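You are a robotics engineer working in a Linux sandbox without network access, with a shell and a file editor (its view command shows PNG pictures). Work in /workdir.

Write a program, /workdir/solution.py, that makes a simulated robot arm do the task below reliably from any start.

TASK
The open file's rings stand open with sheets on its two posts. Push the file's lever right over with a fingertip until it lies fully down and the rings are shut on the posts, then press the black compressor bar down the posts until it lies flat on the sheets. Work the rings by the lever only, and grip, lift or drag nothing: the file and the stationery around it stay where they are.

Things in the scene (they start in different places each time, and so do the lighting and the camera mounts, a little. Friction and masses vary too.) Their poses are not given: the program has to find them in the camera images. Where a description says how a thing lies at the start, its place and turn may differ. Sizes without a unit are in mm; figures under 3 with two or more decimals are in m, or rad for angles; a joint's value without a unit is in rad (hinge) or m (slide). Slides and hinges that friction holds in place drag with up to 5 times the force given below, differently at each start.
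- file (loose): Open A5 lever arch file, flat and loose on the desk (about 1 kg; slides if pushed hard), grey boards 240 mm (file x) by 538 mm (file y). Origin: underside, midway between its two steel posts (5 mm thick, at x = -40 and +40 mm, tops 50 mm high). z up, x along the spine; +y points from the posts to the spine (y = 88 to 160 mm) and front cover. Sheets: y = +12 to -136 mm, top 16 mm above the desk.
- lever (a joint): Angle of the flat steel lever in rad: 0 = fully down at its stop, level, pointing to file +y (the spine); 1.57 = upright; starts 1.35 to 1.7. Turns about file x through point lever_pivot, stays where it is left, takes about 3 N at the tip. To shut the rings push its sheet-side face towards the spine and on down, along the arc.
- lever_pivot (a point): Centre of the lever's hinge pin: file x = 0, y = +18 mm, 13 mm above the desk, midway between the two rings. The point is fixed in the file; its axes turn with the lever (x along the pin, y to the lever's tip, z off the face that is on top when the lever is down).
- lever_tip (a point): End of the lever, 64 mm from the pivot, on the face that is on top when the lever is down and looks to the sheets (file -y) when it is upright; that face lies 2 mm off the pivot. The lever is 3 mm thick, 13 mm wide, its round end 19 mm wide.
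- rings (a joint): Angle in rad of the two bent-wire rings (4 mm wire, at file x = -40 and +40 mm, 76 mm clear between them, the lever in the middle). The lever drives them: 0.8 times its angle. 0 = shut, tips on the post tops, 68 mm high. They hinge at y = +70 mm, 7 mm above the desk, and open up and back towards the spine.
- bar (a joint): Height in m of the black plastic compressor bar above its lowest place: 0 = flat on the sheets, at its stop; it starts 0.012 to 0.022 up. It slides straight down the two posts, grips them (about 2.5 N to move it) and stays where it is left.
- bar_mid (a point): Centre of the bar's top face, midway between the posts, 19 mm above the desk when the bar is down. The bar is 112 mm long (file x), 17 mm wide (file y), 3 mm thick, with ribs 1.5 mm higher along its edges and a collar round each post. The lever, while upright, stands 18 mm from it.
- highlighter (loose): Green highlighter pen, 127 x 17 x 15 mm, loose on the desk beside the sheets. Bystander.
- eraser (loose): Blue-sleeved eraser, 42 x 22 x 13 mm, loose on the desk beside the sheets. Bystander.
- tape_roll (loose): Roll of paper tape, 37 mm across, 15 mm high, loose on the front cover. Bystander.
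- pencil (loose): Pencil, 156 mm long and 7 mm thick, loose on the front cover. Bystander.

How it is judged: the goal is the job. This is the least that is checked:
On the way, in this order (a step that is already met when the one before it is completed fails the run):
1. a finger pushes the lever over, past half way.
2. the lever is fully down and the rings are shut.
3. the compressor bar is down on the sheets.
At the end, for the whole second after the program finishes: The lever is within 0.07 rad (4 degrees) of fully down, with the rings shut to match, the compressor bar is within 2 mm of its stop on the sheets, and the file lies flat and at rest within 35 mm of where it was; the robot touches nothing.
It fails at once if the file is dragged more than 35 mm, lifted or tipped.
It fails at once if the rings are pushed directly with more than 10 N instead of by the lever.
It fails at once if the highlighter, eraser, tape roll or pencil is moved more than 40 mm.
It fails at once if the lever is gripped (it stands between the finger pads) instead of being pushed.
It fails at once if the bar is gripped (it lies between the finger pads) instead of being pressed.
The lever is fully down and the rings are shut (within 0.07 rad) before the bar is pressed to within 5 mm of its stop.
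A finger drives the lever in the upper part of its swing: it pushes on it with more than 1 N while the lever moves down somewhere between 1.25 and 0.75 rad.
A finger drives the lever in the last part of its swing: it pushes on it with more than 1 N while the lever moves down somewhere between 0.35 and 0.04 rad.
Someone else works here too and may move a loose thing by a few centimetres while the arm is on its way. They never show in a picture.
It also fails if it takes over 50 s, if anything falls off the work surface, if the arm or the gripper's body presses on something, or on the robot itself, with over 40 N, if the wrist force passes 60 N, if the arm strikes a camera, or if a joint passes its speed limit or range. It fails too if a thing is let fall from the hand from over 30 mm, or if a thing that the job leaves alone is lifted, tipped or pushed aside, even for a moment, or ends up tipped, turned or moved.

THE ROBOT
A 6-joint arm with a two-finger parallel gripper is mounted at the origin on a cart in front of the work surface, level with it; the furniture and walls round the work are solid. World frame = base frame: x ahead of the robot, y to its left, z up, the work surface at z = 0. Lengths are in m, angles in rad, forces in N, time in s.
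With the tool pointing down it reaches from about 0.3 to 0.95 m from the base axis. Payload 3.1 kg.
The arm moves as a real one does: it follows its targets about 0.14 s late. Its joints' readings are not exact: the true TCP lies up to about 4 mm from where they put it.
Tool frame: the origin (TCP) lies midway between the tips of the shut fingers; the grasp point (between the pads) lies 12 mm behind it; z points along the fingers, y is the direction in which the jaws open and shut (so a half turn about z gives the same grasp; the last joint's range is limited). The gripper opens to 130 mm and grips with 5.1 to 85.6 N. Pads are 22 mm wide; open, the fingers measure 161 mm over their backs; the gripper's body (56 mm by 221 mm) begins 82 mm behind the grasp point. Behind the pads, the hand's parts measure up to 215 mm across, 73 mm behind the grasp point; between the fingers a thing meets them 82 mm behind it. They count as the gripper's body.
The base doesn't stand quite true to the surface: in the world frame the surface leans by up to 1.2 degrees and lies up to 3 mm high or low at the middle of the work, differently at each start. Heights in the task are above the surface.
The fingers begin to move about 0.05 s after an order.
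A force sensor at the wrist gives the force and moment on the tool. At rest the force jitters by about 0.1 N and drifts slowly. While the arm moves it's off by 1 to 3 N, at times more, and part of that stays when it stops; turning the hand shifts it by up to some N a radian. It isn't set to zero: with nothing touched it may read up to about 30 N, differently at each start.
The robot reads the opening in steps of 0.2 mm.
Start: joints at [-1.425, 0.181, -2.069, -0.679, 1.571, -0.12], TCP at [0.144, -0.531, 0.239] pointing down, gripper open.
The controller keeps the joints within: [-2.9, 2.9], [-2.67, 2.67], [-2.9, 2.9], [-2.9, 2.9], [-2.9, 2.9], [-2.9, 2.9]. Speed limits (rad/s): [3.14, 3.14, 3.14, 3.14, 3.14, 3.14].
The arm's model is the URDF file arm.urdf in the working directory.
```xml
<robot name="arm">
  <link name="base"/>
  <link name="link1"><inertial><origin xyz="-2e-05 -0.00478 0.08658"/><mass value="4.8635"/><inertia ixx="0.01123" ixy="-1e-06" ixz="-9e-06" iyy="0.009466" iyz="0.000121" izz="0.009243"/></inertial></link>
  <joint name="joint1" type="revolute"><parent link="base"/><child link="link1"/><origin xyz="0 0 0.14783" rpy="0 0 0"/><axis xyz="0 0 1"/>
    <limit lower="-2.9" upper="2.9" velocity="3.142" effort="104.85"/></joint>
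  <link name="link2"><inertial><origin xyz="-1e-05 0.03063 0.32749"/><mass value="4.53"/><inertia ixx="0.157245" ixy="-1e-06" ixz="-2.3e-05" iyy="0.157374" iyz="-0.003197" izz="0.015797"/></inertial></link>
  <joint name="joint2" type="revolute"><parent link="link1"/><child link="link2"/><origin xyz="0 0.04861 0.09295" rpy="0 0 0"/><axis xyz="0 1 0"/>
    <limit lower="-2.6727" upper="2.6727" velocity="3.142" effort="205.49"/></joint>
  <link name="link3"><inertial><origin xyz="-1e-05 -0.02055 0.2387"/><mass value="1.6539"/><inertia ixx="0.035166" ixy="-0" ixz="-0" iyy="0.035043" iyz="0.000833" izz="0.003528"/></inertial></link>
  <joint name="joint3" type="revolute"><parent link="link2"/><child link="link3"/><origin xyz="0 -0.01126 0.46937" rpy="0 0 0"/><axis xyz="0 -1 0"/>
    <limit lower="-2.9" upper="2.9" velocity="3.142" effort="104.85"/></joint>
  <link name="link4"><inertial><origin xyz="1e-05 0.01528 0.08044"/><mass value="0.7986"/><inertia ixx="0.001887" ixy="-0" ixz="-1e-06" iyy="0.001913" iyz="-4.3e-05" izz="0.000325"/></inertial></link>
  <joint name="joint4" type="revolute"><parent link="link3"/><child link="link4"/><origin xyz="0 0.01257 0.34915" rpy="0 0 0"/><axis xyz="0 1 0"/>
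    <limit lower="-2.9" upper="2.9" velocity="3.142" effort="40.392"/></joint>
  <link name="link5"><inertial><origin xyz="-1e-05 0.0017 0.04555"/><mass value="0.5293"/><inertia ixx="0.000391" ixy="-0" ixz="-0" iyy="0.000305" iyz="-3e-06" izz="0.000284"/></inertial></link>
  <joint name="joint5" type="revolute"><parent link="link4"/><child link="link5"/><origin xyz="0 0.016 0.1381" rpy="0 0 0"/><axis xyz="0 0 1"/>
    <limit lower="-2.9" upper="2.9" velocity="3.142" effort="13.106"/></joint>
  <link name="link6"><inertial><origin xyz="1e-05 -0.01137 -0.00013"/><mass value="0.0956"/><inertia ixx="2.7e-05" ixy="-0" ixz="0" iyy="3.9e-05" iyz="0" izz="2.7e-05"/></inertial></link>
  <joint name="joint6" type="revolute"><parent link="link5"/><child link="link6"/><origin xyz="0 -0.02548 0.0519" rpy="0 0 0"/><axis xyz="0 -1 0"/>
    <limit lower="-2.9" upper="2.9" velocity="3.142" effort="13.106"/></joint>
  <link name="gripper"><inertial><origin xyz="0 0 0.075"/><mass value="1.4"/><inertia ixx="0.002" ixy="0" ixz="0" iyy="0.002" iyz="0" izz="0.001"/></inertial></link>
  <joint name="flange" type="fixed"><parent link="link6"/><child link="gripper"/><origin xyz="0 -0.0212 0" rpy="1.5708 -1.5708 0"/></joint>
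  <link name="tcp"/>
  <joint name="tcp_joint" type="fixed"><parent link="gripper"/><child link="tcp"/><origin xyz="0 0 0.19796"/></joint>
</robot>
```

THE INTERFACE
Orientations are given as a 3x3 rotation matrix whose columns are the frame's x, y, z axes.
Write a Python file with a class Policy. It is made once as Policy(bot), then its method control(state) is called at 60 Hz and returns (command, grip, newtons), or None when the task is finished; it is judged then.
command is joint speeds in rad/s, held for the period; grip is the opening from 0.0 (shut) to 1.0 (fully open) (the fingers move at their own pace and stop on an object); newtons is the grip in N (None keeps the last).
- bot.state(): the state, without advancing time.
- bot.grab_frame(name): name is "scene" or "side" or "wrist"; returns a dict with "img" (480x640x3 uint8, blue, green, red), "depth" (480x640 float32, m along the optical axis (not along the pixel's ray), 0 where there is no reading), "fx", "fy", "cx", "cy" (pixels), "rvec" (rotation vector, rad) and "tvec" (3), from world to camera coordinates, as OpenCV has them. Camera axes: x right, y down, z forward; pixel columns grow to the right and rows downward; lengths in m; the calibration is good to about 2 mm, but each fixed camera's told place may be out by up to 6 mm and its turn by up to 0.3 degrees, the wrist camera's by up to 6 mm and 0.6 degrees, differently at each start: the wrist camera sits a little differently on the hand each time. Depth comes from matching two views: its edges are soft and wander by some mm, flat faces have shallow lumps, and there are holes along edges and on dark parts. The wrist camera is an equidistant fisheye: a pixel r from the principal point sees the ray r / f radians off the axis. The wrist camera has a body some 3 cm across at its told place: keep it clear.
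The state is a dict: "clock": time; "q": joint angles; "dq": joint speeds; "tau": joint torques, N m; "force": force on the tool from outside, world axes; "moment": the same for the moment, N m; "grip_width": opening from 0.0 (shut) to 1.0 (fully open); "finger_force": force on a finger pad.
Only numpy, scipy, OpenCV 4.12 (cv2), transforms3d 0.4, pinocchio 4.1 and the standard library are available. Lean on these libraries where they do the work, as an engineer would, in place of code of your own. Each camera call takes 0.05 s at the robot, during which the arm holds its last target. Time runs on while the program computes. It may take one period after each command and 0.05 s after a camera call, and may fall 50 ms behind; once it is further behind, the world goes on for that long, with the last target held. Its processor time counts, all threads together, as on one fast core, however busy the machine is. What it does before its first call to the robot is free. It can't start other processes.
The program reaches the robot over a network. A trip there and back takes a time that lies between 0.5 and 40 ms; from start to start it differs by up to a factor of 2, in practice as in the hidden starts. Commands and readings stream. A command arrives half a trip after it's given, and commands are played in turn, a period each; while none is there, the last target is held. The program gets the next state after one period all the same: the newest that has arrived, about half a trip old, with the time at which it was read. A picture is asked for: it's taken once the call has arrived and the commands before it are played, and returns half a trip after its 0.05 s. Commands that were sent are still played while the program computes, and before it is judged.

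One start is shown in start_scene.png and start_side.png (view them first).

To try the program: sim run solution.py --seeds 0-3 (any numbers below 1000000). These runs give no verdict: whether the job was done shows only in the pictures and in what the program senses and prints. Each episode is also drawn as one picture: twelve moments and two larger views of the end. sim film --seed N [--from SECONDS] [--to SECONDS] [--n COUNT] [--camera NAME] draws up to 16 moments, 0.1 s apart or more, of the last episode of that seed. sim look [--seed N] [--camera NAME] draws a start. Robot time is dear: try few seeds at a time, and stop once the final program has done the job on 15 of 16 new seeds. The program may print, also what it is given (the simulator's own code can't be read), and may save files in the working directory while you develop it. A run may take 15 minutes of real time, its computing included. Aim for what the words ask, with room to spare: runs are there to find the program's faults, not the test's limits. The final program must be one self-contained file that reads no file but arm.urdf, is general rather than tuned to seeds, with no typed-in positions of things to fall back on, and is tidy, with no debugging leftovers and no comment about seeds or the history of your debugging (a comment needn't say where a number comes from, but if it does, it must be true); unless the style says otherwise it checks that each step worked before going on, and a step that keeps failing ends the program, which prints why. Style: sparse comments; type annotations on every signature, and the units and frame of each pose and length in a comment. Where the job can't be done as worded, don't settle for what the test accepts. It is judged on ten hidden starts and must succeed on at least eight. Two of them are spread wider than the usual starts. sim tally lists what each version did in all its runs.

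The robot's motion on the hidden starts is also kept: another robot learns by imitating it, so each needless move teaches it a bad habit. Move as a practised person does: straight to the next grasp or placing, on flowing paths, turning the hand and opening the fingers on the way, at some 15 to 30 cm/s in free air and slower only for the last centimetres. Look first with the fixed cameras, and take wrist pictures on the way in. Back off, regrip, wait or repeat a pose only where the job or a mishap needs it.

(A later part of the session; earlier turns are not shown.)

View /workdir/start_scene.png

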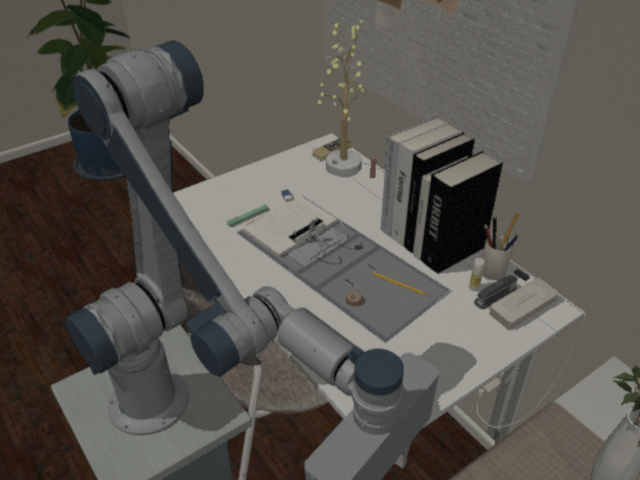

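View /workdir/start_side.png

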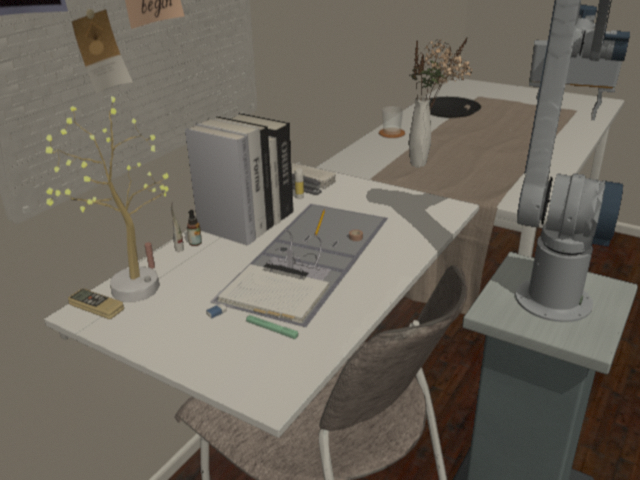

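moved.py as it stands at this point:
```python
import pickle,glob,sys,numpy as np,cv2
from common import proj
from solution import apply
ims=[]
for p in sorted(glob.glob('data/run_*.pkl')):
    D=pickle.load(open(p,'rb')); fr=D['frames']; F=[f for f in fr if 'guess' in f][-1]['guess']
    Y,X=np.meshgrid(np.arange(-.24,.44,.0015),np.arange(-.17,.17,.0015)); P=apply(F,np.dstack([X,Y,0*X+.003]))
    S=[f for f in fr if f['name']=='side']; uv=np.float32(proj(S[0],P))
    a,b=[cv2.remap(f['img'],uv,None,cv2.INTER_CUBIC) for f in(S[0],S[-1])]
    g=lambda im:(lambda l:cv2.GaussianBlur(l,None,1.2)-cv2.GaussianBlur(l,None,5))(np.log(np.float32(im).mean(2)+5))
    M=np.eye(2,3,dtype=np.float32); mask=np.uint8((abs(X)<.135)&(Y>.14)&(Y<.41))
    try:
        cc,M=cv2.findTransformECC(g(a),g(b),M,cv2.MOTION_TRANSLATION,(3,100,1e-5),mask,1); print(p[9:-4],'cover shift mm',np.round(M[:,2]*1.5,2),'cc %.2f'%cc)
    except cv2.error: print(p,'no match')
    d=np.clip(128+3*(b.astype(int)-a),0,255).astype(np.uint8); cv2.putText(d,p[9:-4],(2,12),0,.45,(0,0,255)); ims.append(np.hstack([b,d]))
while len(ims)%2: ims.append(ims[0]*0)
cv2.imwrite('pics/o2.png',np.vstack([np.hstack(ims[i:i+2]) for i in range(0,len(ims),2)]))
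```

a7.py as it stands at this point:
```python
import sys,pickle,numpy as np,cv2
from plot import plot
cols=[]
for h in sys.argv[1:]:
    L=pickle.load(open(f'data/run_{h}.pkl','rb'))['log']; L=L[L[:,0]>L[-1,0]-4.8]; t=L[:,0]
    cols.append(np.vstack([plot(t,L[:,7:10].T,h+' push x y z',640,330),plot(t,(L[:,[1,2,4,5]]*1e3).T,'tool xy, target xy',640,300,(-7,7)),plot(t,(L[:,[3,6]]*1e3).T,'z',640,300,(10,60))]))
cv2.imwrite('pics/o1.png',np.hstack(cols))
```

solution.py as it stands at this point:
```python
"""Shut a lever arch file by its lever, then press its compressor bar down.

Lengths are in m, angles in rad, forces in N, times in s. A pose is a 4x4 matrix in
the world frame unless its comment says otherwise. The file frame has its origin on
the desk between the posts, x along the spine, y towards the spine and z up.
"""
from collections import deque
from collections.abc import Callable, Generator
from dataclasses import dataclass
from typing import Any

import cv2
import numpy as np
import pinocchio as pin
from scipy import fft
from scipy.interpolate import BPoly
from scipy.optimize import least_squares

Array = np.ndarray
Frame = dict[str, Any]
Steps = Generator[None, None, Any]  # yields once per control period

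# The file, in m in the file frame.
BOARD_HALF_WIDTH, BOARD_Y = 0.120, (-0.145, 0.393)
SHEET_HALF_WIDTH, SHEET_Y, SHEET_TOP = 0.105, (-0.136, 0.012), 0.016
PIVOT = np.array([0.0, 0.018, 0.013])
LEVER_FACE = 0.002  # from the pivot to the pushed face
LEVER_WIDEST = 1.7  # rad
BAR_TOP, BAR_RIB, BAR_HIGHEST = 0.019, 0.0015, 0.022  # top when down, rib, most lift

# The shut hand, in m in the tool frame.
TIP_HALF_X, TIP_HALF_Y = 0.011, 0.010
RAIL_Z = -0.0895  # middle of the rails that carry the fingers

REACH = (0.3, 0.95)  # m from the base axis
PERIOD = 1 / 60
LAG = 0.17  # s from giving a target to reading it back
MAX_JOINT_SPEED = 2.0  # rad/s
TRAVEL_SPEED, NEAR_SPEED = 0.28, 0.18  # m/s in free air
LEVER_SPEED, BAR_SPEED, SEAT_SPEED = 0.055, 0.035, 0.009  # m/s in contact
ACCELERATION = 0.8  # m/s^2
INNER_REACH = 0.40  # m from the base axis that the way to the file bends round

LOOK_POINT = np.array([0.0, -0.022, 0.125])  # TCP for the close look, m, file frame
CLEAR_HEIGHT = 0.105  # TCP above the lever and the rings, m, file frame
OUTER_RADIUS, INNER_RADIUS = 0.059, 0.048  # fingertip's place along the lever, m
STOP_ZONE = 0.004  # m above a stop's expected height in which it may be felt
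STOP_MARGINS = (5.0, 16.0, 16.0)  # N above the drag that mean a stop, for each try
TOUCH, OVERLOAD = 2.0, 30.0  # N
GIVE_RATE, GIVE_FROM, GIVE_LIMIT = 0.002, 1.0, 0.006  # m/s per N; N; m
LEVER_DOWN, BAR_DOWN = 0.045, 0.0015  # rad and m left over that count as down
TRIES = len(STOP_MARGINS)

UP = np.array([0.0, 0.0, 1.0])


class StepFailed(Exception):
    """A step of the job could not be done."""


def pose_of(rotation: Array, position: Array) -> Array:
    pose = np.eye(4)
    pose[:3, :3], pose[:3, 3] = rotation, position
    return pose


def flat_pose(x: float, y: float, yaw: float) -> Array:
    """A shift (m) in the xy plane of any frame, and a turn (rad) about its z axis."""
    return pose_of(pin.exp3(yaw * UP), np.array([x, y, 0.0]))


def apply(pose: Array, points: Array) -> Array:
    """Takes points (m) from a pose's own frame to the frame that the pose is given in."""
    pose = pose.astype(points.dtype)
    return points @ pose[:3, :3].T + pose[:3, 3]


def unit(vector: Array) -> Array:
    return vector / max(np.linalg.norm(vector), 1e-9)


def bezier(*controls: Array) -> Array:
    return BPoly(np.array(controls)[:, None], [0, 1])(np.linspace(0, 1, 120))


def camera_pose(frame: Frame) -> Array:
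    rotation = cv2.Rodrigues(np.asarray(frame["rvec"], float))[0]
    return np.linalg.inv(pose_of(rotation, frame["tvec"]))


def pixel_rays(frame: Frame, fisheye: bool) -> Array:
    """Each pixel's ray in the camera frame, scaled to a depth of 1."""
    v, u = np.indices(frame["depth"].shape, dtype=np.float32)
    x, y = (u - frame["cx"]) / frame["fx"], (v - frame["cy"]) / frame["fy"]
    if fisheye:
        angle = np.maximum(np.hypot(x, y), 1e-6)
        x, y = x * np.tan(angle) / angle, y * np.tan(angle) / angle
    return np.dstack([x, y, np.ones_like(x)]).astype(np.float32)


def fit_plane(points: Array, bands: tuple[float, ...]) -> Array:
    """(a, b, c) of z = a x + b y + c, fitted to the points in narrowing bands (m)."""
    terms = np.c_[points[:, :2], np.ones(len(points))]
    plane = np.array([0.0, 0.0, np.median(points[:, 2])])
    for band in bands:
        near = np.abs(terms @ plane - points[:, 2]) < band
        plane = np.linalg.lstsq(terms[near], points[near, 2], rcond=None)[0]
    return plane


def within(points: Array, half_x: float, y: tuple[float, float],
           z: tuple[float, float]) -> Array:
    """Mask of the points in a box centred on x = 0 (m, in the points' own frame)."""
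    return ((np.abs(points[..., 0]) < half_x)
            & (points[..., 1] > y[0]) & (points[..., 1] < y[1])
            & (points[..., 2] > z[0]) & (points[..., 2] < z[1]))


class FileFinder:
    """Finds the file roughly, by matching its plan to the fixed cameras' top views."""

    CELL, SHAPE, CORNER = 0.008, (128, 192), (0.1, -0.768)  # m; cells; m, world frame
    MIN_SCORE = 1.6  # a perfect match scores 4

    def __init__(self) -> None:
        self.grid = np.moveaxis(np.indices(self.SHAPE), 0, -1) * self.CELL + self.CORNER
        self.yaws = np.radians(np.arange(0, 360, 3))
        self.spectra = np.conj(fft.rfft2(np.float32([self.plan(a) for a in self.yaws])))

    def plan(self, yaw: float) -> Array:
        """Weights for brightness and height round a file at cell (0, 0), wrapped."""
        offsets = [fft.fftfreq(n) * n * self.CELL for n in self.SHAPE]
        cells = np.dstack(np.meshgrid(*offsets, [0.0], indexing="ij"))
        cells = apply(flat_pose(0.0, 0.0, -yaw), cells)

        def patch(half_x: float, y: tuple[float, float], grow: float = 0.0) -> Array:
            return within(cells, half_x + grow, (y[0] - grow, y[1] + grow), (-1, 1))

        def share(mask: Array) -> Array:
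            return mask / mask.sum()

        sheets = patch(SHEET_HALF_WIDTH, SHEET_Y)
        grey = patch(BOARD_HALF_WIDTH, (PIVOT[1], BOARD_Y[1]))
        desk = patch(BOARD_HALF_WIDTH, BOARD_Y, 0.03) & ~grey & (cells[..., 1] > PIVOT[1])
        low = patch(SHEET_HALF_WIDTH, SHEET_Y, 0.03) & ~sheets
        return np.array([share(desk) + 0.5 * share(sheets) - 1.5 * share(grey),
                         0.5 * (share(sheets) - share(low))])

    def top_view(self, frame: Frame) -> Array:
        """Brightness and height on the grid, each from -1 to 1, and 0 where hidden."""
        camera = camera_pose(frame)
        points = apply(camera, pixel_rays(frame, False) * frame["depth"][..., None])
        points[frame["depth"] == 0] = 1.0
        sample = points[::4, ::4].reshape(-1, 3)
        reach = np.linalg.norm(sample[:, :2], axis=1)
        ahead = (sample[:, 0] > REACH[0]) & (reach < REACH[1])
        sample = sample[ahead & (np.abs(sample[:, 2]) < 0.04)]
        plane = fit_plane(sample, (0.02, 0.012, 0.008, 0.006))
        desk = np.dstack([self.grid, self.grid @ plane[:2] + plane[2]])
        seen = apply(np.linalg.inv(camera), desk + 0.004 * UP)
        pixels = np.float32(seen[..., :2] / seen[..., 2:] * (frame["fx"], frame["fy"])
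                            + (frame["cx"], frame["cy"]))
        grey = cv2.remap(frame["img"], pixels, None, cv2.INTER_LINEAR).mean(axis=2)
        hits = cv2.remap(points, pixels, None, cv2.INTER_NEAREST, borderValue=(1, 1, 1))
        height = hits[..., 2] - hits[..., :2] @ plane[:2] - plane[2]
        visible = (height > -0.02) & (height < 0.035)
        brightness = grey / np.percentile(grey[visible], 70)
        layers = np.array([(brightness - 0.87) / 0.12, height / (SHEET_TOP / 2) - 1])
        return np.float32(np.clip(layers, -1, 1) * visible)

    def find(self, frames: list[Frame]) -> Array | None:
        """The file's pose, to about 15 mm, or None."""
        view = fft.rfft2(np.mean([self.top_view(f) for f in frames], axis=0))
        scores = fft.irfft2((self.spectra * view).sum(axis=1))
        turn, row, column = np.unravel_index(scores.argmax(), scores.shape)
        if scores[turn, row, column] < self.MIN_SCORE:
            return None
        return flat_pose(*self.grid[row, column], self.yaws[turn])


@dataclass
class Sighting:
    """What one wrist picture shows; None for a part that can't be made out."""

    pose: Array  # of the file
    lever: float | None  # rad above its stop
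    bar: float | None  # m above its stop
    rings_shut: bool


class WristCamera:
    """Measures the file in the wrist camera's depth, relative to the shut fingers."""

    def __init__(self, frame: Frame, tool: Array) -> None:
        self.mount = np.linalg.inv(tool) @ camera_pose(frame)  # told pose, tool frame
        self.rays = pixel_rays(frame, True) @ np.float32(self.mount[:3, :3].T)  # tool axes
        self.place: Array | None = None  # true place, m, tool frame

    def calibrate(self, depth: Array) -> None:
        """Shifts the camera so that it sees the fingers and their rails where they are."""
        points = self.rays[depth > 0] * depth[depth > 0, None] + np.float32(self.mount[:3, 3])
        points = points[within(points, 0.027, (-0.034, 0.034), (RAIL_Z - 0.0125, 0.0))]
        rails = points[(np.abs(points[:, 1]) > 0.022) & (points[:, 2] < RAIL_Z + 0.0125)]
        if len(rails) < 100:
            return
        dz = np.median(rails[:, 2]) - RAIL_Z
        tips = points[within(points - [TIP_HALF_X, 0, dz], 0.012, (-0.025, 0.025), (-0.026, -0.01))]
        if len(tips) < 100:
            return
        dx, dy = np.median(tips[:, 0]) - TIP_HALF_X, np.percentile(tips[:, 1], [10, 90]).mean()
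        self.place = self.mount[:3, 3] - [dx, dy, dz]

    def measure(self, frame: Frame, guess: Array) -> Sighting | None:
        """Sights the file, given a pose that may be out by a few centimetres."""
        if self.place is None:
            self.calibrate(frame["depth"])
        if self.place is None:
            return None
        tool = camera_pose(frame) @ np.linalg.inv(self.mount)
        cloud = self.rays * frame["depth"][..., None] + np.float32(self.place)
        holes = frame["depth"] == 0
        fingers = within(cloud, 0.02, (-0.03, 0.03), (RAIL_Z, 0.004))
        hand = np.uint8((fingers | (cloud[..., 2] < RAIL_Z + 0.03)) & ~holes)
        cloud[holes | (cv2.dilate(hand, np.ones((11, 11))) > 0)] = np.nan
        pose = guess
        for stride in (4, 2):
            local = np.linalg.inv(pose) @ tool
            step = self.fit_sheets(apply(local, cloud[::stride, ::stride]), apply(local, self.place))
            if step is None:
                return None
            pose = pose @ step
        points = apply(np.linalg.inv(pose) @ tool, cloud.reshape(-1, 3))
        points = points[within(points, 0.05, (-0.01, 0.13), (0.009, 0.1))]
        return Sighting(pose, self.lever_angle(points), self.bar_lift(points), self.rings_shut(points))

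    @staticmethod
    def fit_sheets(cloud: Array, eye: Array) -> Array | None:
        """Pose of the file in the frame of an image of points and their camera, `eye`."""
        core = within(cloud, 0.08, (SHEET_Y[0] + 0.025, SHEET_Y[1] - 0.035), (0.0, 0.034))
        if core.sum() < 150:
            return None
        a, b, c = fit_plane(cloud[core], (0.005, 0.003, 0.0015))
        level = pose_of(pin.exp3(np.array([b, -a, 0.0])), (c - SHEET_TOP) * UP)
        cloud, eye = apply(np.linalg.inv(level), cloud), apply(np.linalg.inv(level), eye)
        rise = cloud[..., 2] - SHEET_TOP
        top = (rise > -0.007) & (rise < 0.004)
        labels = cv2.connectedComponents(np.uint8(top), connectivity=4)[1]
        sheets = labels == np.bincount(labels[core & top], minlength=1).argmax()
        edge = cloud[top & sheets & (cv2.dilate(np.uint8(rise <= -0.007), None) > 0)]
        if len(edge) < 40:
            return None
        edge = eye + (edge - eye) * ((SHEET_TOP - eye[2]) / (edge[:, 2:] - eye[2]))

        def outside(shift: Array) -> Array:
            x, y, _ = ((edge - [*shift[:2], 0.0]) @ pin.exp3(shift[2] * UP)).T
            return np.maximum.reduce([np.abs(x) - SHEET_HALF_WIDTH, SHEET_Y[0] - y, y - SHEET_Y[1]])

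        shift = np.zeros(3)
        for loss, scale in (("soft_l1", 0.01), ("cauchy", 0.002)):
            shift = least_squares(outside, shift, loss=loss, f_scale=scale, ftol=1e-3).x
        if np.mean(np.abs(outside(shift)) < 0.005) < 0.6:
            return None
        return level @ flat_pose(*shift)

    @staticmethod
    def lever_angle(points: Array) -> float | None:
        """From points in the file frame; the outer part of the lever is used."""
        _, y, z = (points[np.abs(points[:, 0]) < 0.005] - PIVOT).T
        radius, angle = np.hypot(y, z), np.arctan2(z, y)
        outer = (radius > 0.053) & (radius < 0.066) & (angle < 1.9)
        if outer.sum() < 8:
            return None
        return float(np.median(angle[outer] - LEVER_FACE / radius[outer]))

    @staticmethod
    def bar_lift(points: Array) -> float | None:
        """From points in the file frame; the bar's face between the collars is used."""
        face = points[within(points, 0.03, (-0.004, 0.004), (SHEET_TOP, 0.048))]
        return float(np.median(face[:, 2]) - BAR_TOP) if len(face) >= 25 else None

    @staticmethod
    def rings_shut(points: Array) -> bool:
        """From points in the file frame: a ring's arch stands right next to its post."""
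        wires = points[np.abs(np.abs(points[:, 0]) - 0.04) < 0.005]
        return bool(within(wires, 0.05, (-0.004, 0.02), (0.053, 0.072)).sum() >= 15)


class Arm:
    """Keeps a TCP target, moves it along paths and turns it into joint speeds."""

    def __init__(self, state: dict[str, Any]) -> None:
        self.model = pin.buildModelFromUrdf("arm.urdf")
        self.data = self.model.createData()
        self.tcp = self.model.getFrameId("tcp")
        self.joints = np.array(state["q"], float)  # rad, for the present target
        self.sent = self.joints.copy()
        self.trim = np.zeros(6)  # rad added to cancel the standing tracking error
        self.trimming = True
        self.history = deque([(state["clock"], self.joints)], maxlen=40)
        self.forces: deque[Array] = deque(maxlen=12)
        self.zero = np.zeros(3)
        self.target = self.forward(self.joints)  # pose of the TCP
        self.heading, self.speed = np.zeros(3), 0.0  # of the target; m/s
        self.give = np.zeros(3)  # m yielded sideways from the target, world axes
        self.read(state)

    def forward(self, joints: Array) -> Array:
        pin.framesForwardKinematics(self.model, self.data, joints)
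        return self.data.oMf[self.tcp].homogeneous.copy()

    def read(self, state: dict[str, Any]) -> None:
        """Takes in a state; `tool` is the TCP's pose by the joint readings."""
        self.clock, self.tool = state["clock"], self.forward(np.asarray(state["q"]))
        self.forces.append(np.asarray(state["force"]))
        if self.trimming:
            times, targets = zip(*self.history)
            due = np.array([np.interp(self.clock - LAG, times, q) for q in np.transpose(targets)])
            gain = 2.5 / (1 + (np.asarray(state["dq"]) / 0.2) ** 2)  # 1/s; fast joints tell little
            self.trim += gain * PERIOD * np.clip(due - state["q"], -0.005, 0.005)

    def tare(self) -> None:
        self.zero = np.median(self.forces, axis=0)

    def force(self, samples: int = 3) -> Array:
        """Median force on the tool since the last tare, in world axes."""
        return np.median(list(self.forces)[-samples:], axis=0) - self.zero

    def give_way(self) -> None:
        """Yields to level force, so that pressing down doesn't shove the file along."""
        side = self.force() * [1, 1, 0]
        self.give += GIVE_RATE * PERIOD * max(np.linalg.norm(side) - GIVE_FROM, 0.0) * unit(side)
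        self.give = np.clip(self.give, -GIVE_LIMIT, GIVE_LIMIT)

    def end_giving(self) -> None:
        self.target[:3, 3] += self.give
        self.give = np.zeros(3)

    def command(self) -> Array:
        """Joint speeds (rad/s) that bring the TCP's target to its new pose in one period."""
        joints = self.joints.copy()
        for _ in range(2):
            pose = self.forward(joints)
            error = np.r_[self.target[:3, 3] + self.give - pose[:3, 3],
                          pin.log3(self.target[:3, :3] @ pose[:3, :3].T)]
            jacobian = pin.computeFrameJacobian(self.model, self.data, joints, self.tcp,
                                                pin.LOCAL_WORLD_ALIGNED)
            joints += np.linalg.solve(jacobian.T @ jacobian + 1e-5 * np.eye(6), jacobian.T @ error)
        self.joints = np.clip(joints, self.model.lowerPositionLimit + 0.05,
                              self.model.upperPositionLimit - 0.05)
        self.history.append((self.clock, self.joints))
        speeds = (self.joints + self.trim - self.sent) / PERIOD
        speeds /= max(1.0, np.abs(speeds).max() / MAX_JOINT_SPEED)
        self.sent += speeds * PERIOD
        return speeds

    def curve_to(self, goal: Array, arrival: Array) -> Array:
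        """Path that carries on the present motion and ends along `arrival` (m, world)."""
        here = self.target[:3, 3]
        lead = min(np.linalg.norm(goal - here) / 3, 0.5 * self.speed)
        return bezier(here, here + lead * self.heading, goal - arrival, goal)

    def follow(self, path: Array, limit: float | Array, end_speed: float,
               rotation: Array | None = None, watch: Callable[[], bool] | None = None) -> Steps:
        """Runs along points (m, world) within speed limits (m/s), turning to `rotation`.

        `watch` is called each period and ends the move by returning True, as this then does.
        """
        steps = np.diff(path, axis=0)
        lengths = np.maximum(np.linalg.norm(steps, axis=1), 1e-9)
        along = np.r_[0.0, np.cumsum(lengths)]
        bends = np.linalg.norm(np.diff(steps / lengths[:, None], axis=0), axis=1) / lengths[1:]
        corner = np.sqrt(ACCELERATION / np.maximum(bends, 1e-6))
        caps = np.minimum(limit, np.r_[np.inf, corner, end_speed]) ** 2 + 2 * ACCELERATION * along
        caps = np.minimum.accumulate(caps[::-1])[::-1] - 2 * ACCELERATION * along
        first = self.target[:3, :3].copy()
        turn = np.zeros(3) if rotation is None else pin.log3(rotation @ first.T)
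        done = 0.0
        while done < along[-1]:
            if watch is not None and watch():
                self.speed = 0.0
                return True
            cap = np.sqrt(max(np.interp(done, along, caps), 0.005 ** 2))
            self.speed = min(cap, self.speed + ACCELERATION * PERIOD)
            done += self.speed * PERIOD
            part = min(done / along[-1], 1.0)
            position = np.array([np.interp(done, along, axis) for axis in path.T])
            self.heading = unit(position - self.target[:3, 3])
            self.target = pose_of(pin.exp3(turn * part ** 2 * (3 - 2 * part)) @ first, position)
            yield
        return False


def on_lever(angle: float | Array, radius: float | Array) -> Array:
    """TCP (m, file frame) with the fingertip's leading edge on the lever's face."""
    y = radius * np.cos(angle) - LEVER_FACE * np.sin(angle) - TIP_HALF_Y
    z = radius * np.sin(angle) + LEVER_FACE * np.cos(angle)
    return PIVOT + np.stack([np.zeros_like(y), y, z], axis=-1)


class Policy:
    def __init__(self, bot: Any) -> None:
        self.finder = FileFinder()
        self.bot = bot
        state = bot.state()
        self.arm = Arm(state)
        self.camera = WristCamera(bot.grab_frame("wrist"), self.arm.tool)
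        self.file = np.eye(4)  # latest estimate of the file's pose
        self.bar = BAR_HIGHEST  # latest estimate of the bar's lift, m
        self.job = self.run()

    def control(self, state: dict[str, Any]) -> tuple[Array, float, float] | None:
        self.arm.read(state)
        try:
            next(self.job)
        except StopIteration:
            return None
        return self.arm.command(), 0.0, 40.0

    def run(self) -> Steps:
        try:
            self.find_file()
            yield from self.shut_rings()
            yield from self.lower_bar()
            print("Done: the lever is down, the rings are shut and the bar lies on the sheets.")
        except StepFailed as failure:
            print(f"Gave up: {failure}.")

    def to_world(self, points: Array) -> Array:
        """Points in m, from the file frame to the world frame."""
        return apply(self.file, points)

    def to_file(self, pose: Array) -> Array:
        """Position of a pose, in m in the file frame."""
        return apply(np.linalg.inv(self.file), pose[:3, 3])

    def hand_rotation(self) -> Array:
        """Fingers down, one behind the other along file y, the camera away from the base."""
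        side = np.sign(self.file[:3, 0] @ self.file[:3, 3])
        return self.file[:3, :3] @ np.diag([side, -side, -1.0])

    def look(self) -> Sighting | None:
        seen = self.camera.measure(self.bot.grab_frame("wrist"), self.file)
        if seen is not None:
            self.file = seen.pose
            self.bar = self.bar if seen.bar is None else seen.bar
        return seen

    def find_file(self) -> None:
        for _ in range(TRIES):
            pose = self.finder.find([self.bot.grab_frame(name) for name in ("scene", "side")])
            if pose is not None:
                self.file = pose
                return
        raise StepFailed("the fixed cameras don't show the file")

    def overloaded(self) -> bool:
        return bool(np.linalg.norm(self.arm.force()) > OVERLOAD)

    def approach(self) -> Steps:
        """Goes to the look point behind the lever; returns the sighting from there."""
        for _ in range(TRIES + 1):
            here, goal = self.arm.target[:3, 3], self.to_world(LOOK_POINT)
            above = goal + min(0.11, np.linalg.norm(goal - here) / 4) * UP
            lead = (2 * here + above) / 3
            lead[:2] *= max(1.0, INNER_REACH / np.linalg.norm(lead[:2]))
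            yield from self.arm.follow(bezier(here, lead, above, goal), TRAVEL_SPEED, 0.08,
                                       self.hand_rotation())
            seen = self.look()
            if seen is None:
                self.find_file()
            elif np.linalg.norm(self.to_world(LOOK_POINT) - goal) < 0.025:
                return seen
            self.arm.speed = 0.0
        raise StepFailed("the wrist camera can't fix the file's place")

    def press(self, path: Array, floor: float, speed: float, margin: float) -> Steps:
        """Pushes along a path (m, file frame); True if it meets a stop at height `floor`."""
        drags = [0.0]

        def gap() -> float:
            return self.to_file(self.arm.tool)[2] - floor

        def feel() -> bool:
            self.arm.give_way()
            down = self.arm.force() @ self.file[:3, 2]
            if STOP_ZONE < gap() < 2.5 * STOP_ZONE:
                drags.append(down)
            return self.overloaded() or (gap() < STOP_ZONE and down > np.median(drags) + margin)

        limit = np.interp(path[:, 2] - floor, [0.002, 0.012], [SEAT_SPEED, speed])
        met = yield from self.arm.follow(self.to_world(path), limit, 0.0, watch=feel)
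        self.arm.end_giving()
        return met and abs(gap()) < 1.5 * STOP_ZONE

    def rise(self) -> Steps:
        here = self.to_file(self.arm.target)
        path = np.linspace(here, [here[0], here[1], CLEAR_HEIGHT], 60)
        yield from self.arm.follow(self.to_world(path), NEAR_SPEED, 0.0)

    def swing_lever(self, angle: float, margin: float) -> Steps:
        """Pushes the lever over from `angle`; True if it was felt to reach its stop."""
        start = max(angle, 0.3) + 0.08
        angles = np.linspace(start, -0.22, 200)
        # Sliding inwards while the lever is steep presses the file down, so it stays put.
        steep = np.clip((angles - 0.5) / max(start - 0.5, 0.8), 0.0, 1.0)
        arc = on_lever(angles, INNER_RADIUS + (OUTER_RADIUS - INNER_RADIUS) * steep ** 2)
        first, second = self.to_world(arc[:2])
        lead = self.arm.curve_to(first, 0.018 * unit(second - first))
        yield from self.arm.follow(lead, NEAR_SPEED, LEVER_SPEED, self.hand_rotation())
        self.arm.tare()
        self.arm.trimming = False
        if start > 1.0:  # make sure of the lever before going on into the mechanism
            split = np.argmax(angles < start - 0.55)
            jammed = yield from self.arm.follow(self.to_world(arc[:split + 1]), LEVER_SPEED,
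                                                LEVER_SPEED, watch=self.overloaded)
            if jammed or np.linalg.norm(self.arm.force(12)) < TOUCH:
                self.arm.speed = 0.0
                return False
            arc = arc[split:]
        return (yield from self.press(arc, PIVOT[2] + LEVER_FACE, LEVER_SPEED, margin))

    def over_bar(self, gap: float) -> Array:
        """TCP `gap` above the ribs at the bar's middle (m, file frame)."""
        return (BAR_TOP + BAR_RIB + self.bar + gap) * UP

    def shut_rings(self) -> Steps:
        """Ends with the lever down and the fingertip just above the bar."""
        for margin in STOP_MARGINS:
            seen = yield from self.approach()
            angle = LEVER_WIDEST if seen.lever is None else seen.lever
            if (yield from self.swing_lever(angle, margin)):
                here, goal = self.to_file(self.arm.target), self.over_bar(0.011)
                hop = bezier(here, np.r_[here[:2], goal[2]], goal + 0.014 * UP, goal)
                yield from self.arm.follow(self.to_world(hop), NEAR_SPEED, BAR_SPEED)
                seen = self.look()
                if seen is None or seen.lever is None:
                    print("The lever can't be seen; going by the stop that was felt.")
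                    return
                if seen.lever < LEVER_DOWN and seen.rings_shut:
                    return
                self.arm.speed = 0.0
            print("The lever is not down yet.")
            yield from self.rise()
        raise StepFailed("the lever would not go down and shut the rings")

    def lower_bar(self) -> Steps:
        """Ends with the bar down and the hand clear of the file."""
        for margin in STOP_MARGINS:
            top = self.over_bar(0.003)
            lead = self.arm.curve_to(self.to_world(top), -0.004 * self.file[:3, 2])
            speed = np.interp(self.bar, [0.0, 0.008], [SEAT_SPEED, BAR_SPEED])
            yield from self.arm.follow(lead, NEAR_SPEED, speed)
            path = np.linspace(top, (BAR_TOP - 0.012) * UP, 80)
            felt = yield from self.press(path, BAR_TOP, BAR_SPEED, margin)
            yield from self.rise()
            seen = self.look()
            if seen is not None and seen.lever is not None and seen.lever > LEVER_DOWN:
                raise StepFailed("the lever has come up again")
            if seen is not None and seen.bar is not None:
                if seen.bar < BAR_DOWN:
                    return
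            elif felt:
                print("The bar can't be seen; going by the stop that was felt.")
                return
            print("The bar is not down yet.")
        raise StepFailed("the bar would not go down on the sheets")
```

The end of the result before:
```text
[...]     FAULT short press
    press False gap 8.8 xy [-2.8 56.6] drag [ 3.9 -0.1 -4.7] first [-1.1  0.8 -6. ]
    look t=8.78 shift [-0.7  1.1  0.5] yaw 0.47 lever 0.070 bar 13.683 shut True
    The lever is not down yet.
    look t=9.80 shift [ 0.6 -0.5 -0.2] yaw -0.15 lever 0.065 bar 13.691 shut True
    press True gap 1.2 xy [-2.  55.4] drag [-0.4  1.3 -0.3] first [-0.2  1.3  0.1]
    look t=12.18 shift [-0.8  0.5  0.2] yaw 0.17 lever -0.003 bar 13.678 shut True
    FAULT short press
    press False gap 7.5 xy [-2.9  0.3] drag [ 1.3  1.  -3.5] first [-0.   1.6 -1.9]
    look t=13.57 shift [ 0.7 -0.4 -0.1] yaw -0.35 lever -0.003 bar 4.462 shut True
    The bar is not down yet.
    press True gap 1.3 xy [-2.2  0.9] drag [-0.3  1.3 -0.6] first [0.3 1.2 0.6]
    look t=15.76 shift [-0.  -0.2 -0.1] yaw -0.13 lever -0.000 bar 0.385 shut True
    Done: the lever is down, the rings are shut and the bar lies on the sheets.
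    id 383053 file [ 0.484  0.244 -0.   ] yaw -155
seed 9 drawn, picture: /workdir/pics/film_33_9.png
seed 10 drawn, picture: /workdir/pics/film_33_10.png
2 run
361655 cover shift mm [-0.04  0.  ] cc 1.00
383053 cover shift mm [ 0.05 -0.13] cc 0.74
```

```bash
cd /workdir; python3 - <<'E'
s=open('solution.py').read()
def rep(a,b):
    global s
    assert s.count(a)==1,a
    s=s.replace(a,b)
rep('''            angle = LEVER_WIDEST if seen.lever is None else seen.lever
            if (yield from self.swing_lever(angle, margin)):
''','''            # A low lever beside open rings is a false reading, off the rings' crank.
            trusted = seen.lever is not None and (seen.lever > 0.3 or seen.rings_shut)
            if (yield from self.swing_lever(seen.lever if trusted else LEVER_WIDEST, margin)):
''')
rep('''            step = self.fit_sheets(apply(local, cloud[::stride, ::stride]), apply(local, self.place))
''','''            sample = cloud[::stride, ::stride]
            step = self.fit_sheets(apply(local, sample), apply(local, self.place))
''')
rep('''        return Sighting(pose, self.lever_angle(points), self.bar_lift(points), self.rings_shut(points))
''','''        return Sighting(pose, self.lever_angle(points), self.bar_lift(points),
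                        self.rings_shut(points))
''')
rep('''                return seen
            self.arm.speed = 0.0
''','''                return seen
            print("The file is not where it was expected; looking again.")
            self.arm.speed = 0.0
''')
rep('''                if seen.lever < LEVER_DOWN and seen.rings_shut:
''','''                if seen.lever < LEVER_DOWN and seen.rings_shut:
                    print(f"The lever is down at {seen.lever:.3f} rad and the rings are shut.")
''')
rep('''                if seen.bar < BAR_DOWN:
''','''                if seen.bar < BAR_DOWN:
                    print(f"The bar is down, {1000 * seen.bar:.1f} mm from its stop.")
''')
rep('''print("Done: the lever is down, the rings are shut and the bar lies on the sheets.")''','''print("Done.")''')
rep('''"""Pose of the file in the frame of an image of points and their camera, `eye`."""''','''"""The file's pose in the frame of `cloud`, an image of points (m) seen from `eye`."""''')
rep("        if start > 1.0:  # make","        if start > 1.0:  # make")
rep('''    def rise(self) -> Steps:
''','''    def rise(self) -> Steps:
        self.arm.speed = 0.0
''')
rep('''                self.arm.speed = 0.0
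                return False
''','''                return False
''')
rep('''                    return
                self.arm.speed = 0.0
''','''                    return
''')
open('solution.py','w').write(s)
E
awk 'length>100{print FILENAME": "FNR": "length}' solution.py
cat > off4.py <<'E'
import pickle,glob,numpy as np
from solution import *
F=FileFinder()
sets=[[pickle.load(open(f'data/s{i}.pkl','rb'))[n] for n in('scene','side')] for i in range(8)]+[pickle.load(open(p,'rb'))['frames'][1:3] for p in glob.glob('data/run_*')]
for fr in sets:
    out=[]
    for gain,gam in((1,1),(.35,1),(1.25,1),(1,.5)):
        f2=[dict(f,img=np.uint8(np.clip(255*(f['img']/255*gain)**gam,0,255))) for f in fr]
        view = fft.rfft2(np.mean([F.top_view(f) for f in f2], axis=0)); sc = fft.irfft2((F.spectra * view).sum(axis=1)); b=sc.max((1,2)); k=b.argmax()
        far=abs((F.yaws-F.yaws[k]+np.pi)%(2*np.pi)-np.pi)>.5; p=F.find(f2)
        out.append('%.2f/%.2f (%.3f %.3f %3d)'%(b[k],b[far].max(),p[0,3],p[1,3],k*3))
    print(*out,sep=' | ')
E
python3 off4.py; sim run solution.py --seeds 1000-1007
```

```text
2.83/2.17 (0.620 0.272 153) | 2.82/2.17 (0.620 0.272 153) | 2.84/2.17 (0.620 0.272 153) | 2.36/1.69 (0.620 0.272 153)
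2.83/2.28 (0.628 0.344 156) | 2.83/2.28 (0.628 0.344 156) | 2.86/2.30 (0.628 0.344 156) | 2.44/1.89 (0.628 0.344 156)
2.76/2.35 (0.492 0.080 354) | 2.75/2.35 (0.492 0.080 354) | 2.79/2.38 (0.484 0.080 354) | 2.28/1.87 (0.484 0.080 354)
2.75/2.35 (0.580 -0.016 351) | 2.75/2.35 (0.580 -0.016 351) | 2.76/2.36 (0.580 -0.016 351) | 2.36/1.96 (0.580 -0.024 351)
2.79/2.33 (0.572 0.024 351) | 2.79/2.34 (0.572 0.024 351) | 2.79/2.33 (0.572 0.024 351) | 1.88/1.45 (0.572 0.024 351)
2.79/2.15 (0.492 0.232 186) | 2.81/2.17 (0.492 0.232 186) | 2.52/1.89 (0.492 0.232 186) | 1.87/1.25 (0.492 0.232 186)
2.65/2.05 (0.612 0.256 171) | 2.65/2.06 (0.612 0.256 171) | 2.65/2.06 (0.612 0.256 171) | 1.93/1.34 (0.612 0.256 171)
2.78/2.25 (0.580 0.272 171) | 2.78/2.25 (0.580 0.272 171) | 2.42/1.89 (0.580 0.272 171) | 1.97/1.46 (0.580 0.272 171)
2.68/2.33 (0.532 0.000   3) | 2.68/2.33 (0.532 0.000   3) | 2.48/2.12 (0.532 0.000   3) | 1.92/1.57 (0.532 0.000   3)
2.79/2.11 (0.492 0.248 204) | 2.80/2.11 (0.492 0.248 204) | 2.81/2.13 (0.492 0.248 204) | 2.24/1.54 (0.492 0.248 204)
seed 1000: ran (10.34 s)
  peaks (forces smoothed over 0.04 s; joint_speed as a share of its limit): {'wrist_N': 21.31, 'joint_speed': 0.25}
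  printed:
    The lever is down at -0.004 rad and the rings are shut.
    The bar is down, 0.3 mm from its stop.
    Done.
seed 1001: ran (9.09 s)
  peaks (forces smoothed over 0.04 s; joint_speed as a share of its limit): {'wrist_N': 22.81, 'joint_speed': 0.21}
  printed:
    The lever is down at -0.005 rad and the rings are shut.
    The bar is down, 0.3 mm from its stop.
    Done.
seed 1002: ran (10.44 s)
  peaks (forces smoothed over 0.04 s; joint_speed as a share of its limit): {'wrist_N': 20.22, 'joint_speed': 0.24}
  printed:
    The lever is down at -0.004 rad and the rings are shut.
    The bar is down, 0.3 mm from its stop.
    Done.
seed 1003: ran (9.47 s)
  peaks (forces smoothed over 0.04 s; joint_speed as a share of its limit): {'wrist_N': 26.57, 'joint_speed': 0.21}
  printed:
    The lever is down at -0.006 rad and the rings are shut.
    The bar is down, 0.2 mm from its stop.
    Done.
seed 1004: ran (9.48 s)
  peaks (forces smoothed over 0.04 s; joint_speed as a share of its limit): {'wrist_N': 20.45, 'joint_speed': 0.21}
  printed:
    The lever is down at -0.009 rad and the rings are shut.
    The bar is down, 0.2 mm from its stop.
    Done.
seed 1005: ran (10.3 s)
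  peaks (forces smoothed over 0.04 s; joint_speed as a share of its limit): {'wrist_N': 21.19, 'joint_speed': 0.24}
  printed:
    The lever is down at -0.006 rad and the rings are shut.
    The bar is down, 0.3 mm from its stop.
    Done.
seed 1006: ran (10.57 s)
  peaks (forces smoothed over 0.04 s; joint_speed as a share of its limit): {'wrist_N': 24.38, 'joint_speed': 0.25}
  printed:
    The lever is down at -0.011 rad and the rings are shut.
    The bar is down, 0.3 mm from its stop.
    Done.
seed 1007: ran (11.39 s)
  peaks (forces smoothed over 0.04 s; joint_speed as a share of its limit): {'wrist_N': 21.45, 'joint_speed': 0.23}
  printed:
    The lever is down at -0.005 rad and the rings are shut.
    The bar is down, 0.3 mm from its stop.
    Done.
seed 1000 drawn, picture: /workdir/pics/film_41_1000.png
seed 1001 drawn, picture: /workdir/pics/film_41_1001.png
seed 1002 drawn, picture: /workdir/pics/film_41_1002.png
seed 1003 drawn, picture: /workdir/pics/film_41_1003.png
seed 1004 drawn, picture: /workdir/pics/film_41_1004.png
seed 1005 drawn, picture: /workdir/pics/film_41_1005.png
seed 1006 drawn, picture: /workdir/pics/film_41_1006.png
seed 1007 drawn, picture: /workdir/pics/film_41_1007.png
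8 run
```

```bash
cd /workdir; sim run solution.py --seeds 1008-1015; sim film --seed 1007 --from 3.9 --to 10 --n 16 --camera side
python3 - <<'E'
import cv2,glob,numpy as np
ims=[]
for s in range(1000,1016):
    im=cv2.imread(sorted(glob.glob(f'pics/film_*_{s}.png'))[-1]); a=cv2.resize(im[675:1000,:600],(480,260),interpolation=cv2.INTER_AREA)
    b=np.hstack([cv2.resize(im[40:190,90:270],(240,200)),cv2.resize(im[490:640,990:1170],(240,200))]); c=np.vstack([a,b]); cv2.putText(c,str(s),(400,20),0,.6,(0,0,255),2); ims.append(c)
cv2.imwrite('pics/o1.png',np.vstack([np.hstack(ims[i:i+4]) for i in range(0,16,4)]))
E
sim tally
```

View /workdir/pics/o1.png

```text
seed 1008: ran (10.17 s)
  peaks (forces smoothed over 0.04 s; joint_speed as a share of its limit): {'wrist_N': 22.23, 'joint_speed': 0.21}
  printed:
    The lever is down at -0.004 rad and the rings are shut.
    The bar is down, 0.4 mm from its stop.
    Done.
seed 1009: ran (10.29 s)
  peaks (forces smoothed over 0.04 s; joint_speed as a share of its limit): {'wrist_N': 25.23, 'joint_speed': 0.24}
  printed:
    The lever is down at -0.005 rad and the rings are shut.
    The bar is down, 0.3 mm from its stop.
    Done.
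seed 1010: ran (12.52 s)
  peaks (forces smoothed over 0.04 s; joint_speed as a share of its limit): {'wrist_N': 32.99, 'joint_speed': 0.22}
  printed:
    The lever is not down yet.
    The file is not where it was expected; looking again.
    The lever is down at -0.006 rad and the rings are shut.
    The bar is down, 0.4 mm from its stop.
    Done.
seed 1011: ran (10.26 s)
  peaks (forces smoothed over 0.04 s; joint_speed as a share of its limit): {'wrist_N': 23.12, 'joint_speed': 0.26}
  printed:
    The lever is down at -0.008 rad and the rings are shut.
    The bar is down, 0.4 mm from its stop.
    Done.
seed 1012: ran (10.02 s)
  peaks (forces smoothed over 0.04 s; joint_speed as a share of its limit): {'wrist_N': 24.28, 'joint_speed': 0.25}
  printed:
    The lever is down at -0.003 rad and the rings are shut.
    The bar is down, 0.4 mm from its stop.
    Done.
seed 1013: ran (9.64 s)
  peaks (forces smoothed over 0.04 s; joint_speed as a share of its limit): {'wrist_N': 20.79, 'joint_speed': 0.2}
  printed:
    The lever is down at -0.006 rad and the rings are shut.
    The bar is down, 0.4 mm from its stop.
    Done.
seed 1014: ran (9.45 s)
  peaks (forces smoothed over 0.04 s; joint_speed as a share of its limit): {'wrist_N': 18.77, 'joint_speed': 0.22}
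  printed:
    The lever is down at -0.003 rad and the rings are shut.
    The bar is down, 0.3 mm from its stop.
    Done.
seed 1015: ran (9.22 s)
  peaks (forces smoothed over 0.04 s; joint_speed as a share of its limit): {'wrist_N': 19.86, 'joint_speed': 0.26}
  printed:
    The lever is down at -0.005 rad and the rings are shut.
    The bar is down, 0.4 mm from its stop.
    Done.
seed 1008 drawn, picture: /workdir/pics/film_49_1008.png
seed 1009 drawn, picture: /workdir/pics/film_49_1009.png
seed 1010 drawn, picture: /workdir/pics/film_49_1010.png
seed 1011 drawn, picture: /workdir/pics/film_49_1011.png
seed 1012 drawn, picture: /workdir/pics/film_49_1012.png
seed 1013 drawn, picture: /workdir/pics/film_49_1013.png
seed 1014 drawn, picture: /workdir/pics/film_49_1014.png
seed 1015 drawn, picture: /workdir/pics/film_49_1015.png
8 run
picture: /workdir/pics/part_0_1007.png
version 1, probe0.py: 8 runs, on seeds 0-7; peak wrist force 0 N, highest fall 0 mm, largest shift of a thing to be left alone 0 mm
version 2, probe1.py: 5 runs, on seeds 0-4; peak wrist force 3 N, highest fall 0 mm, largest shift of a thing to be left alone 0 mm
version 3, dev.py: 3 runs, on seeds 0-2; peak wrist force 34 N, highest fall 0 mm, largest shift of a thing to be left alone 4 mm
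version 4, dev.py: 6 runs, on seeds 3-8; peak wrist force 22 N, highest fall 0 mm, largest shift of a thing to be left alone 5 mm
version 5, dev.py: 6 runs, on seeds 3-8; peak wrist force 20 N, highest fall 0 mm, largest shift of a thing to be left alone 5 mm
version 6, dev.py: 3 runs, on seeds 5-7; peak wrist force 24 N, highest fall 0 mm, largest shift of a thing to be left alone 3 mm
version 7, devf.py: 2 runs, on seeds 9-10; peak wrist force 25 N, highest fall 0 mm, largest shift of a thing to be left alone 0 mm
version 8, solution.py as it stands: 16 runs, on seeds 1000-1015; peak wrist force 33 N, highest fall 0 mm, largest shift of a thing to be left alone 46 mm
```

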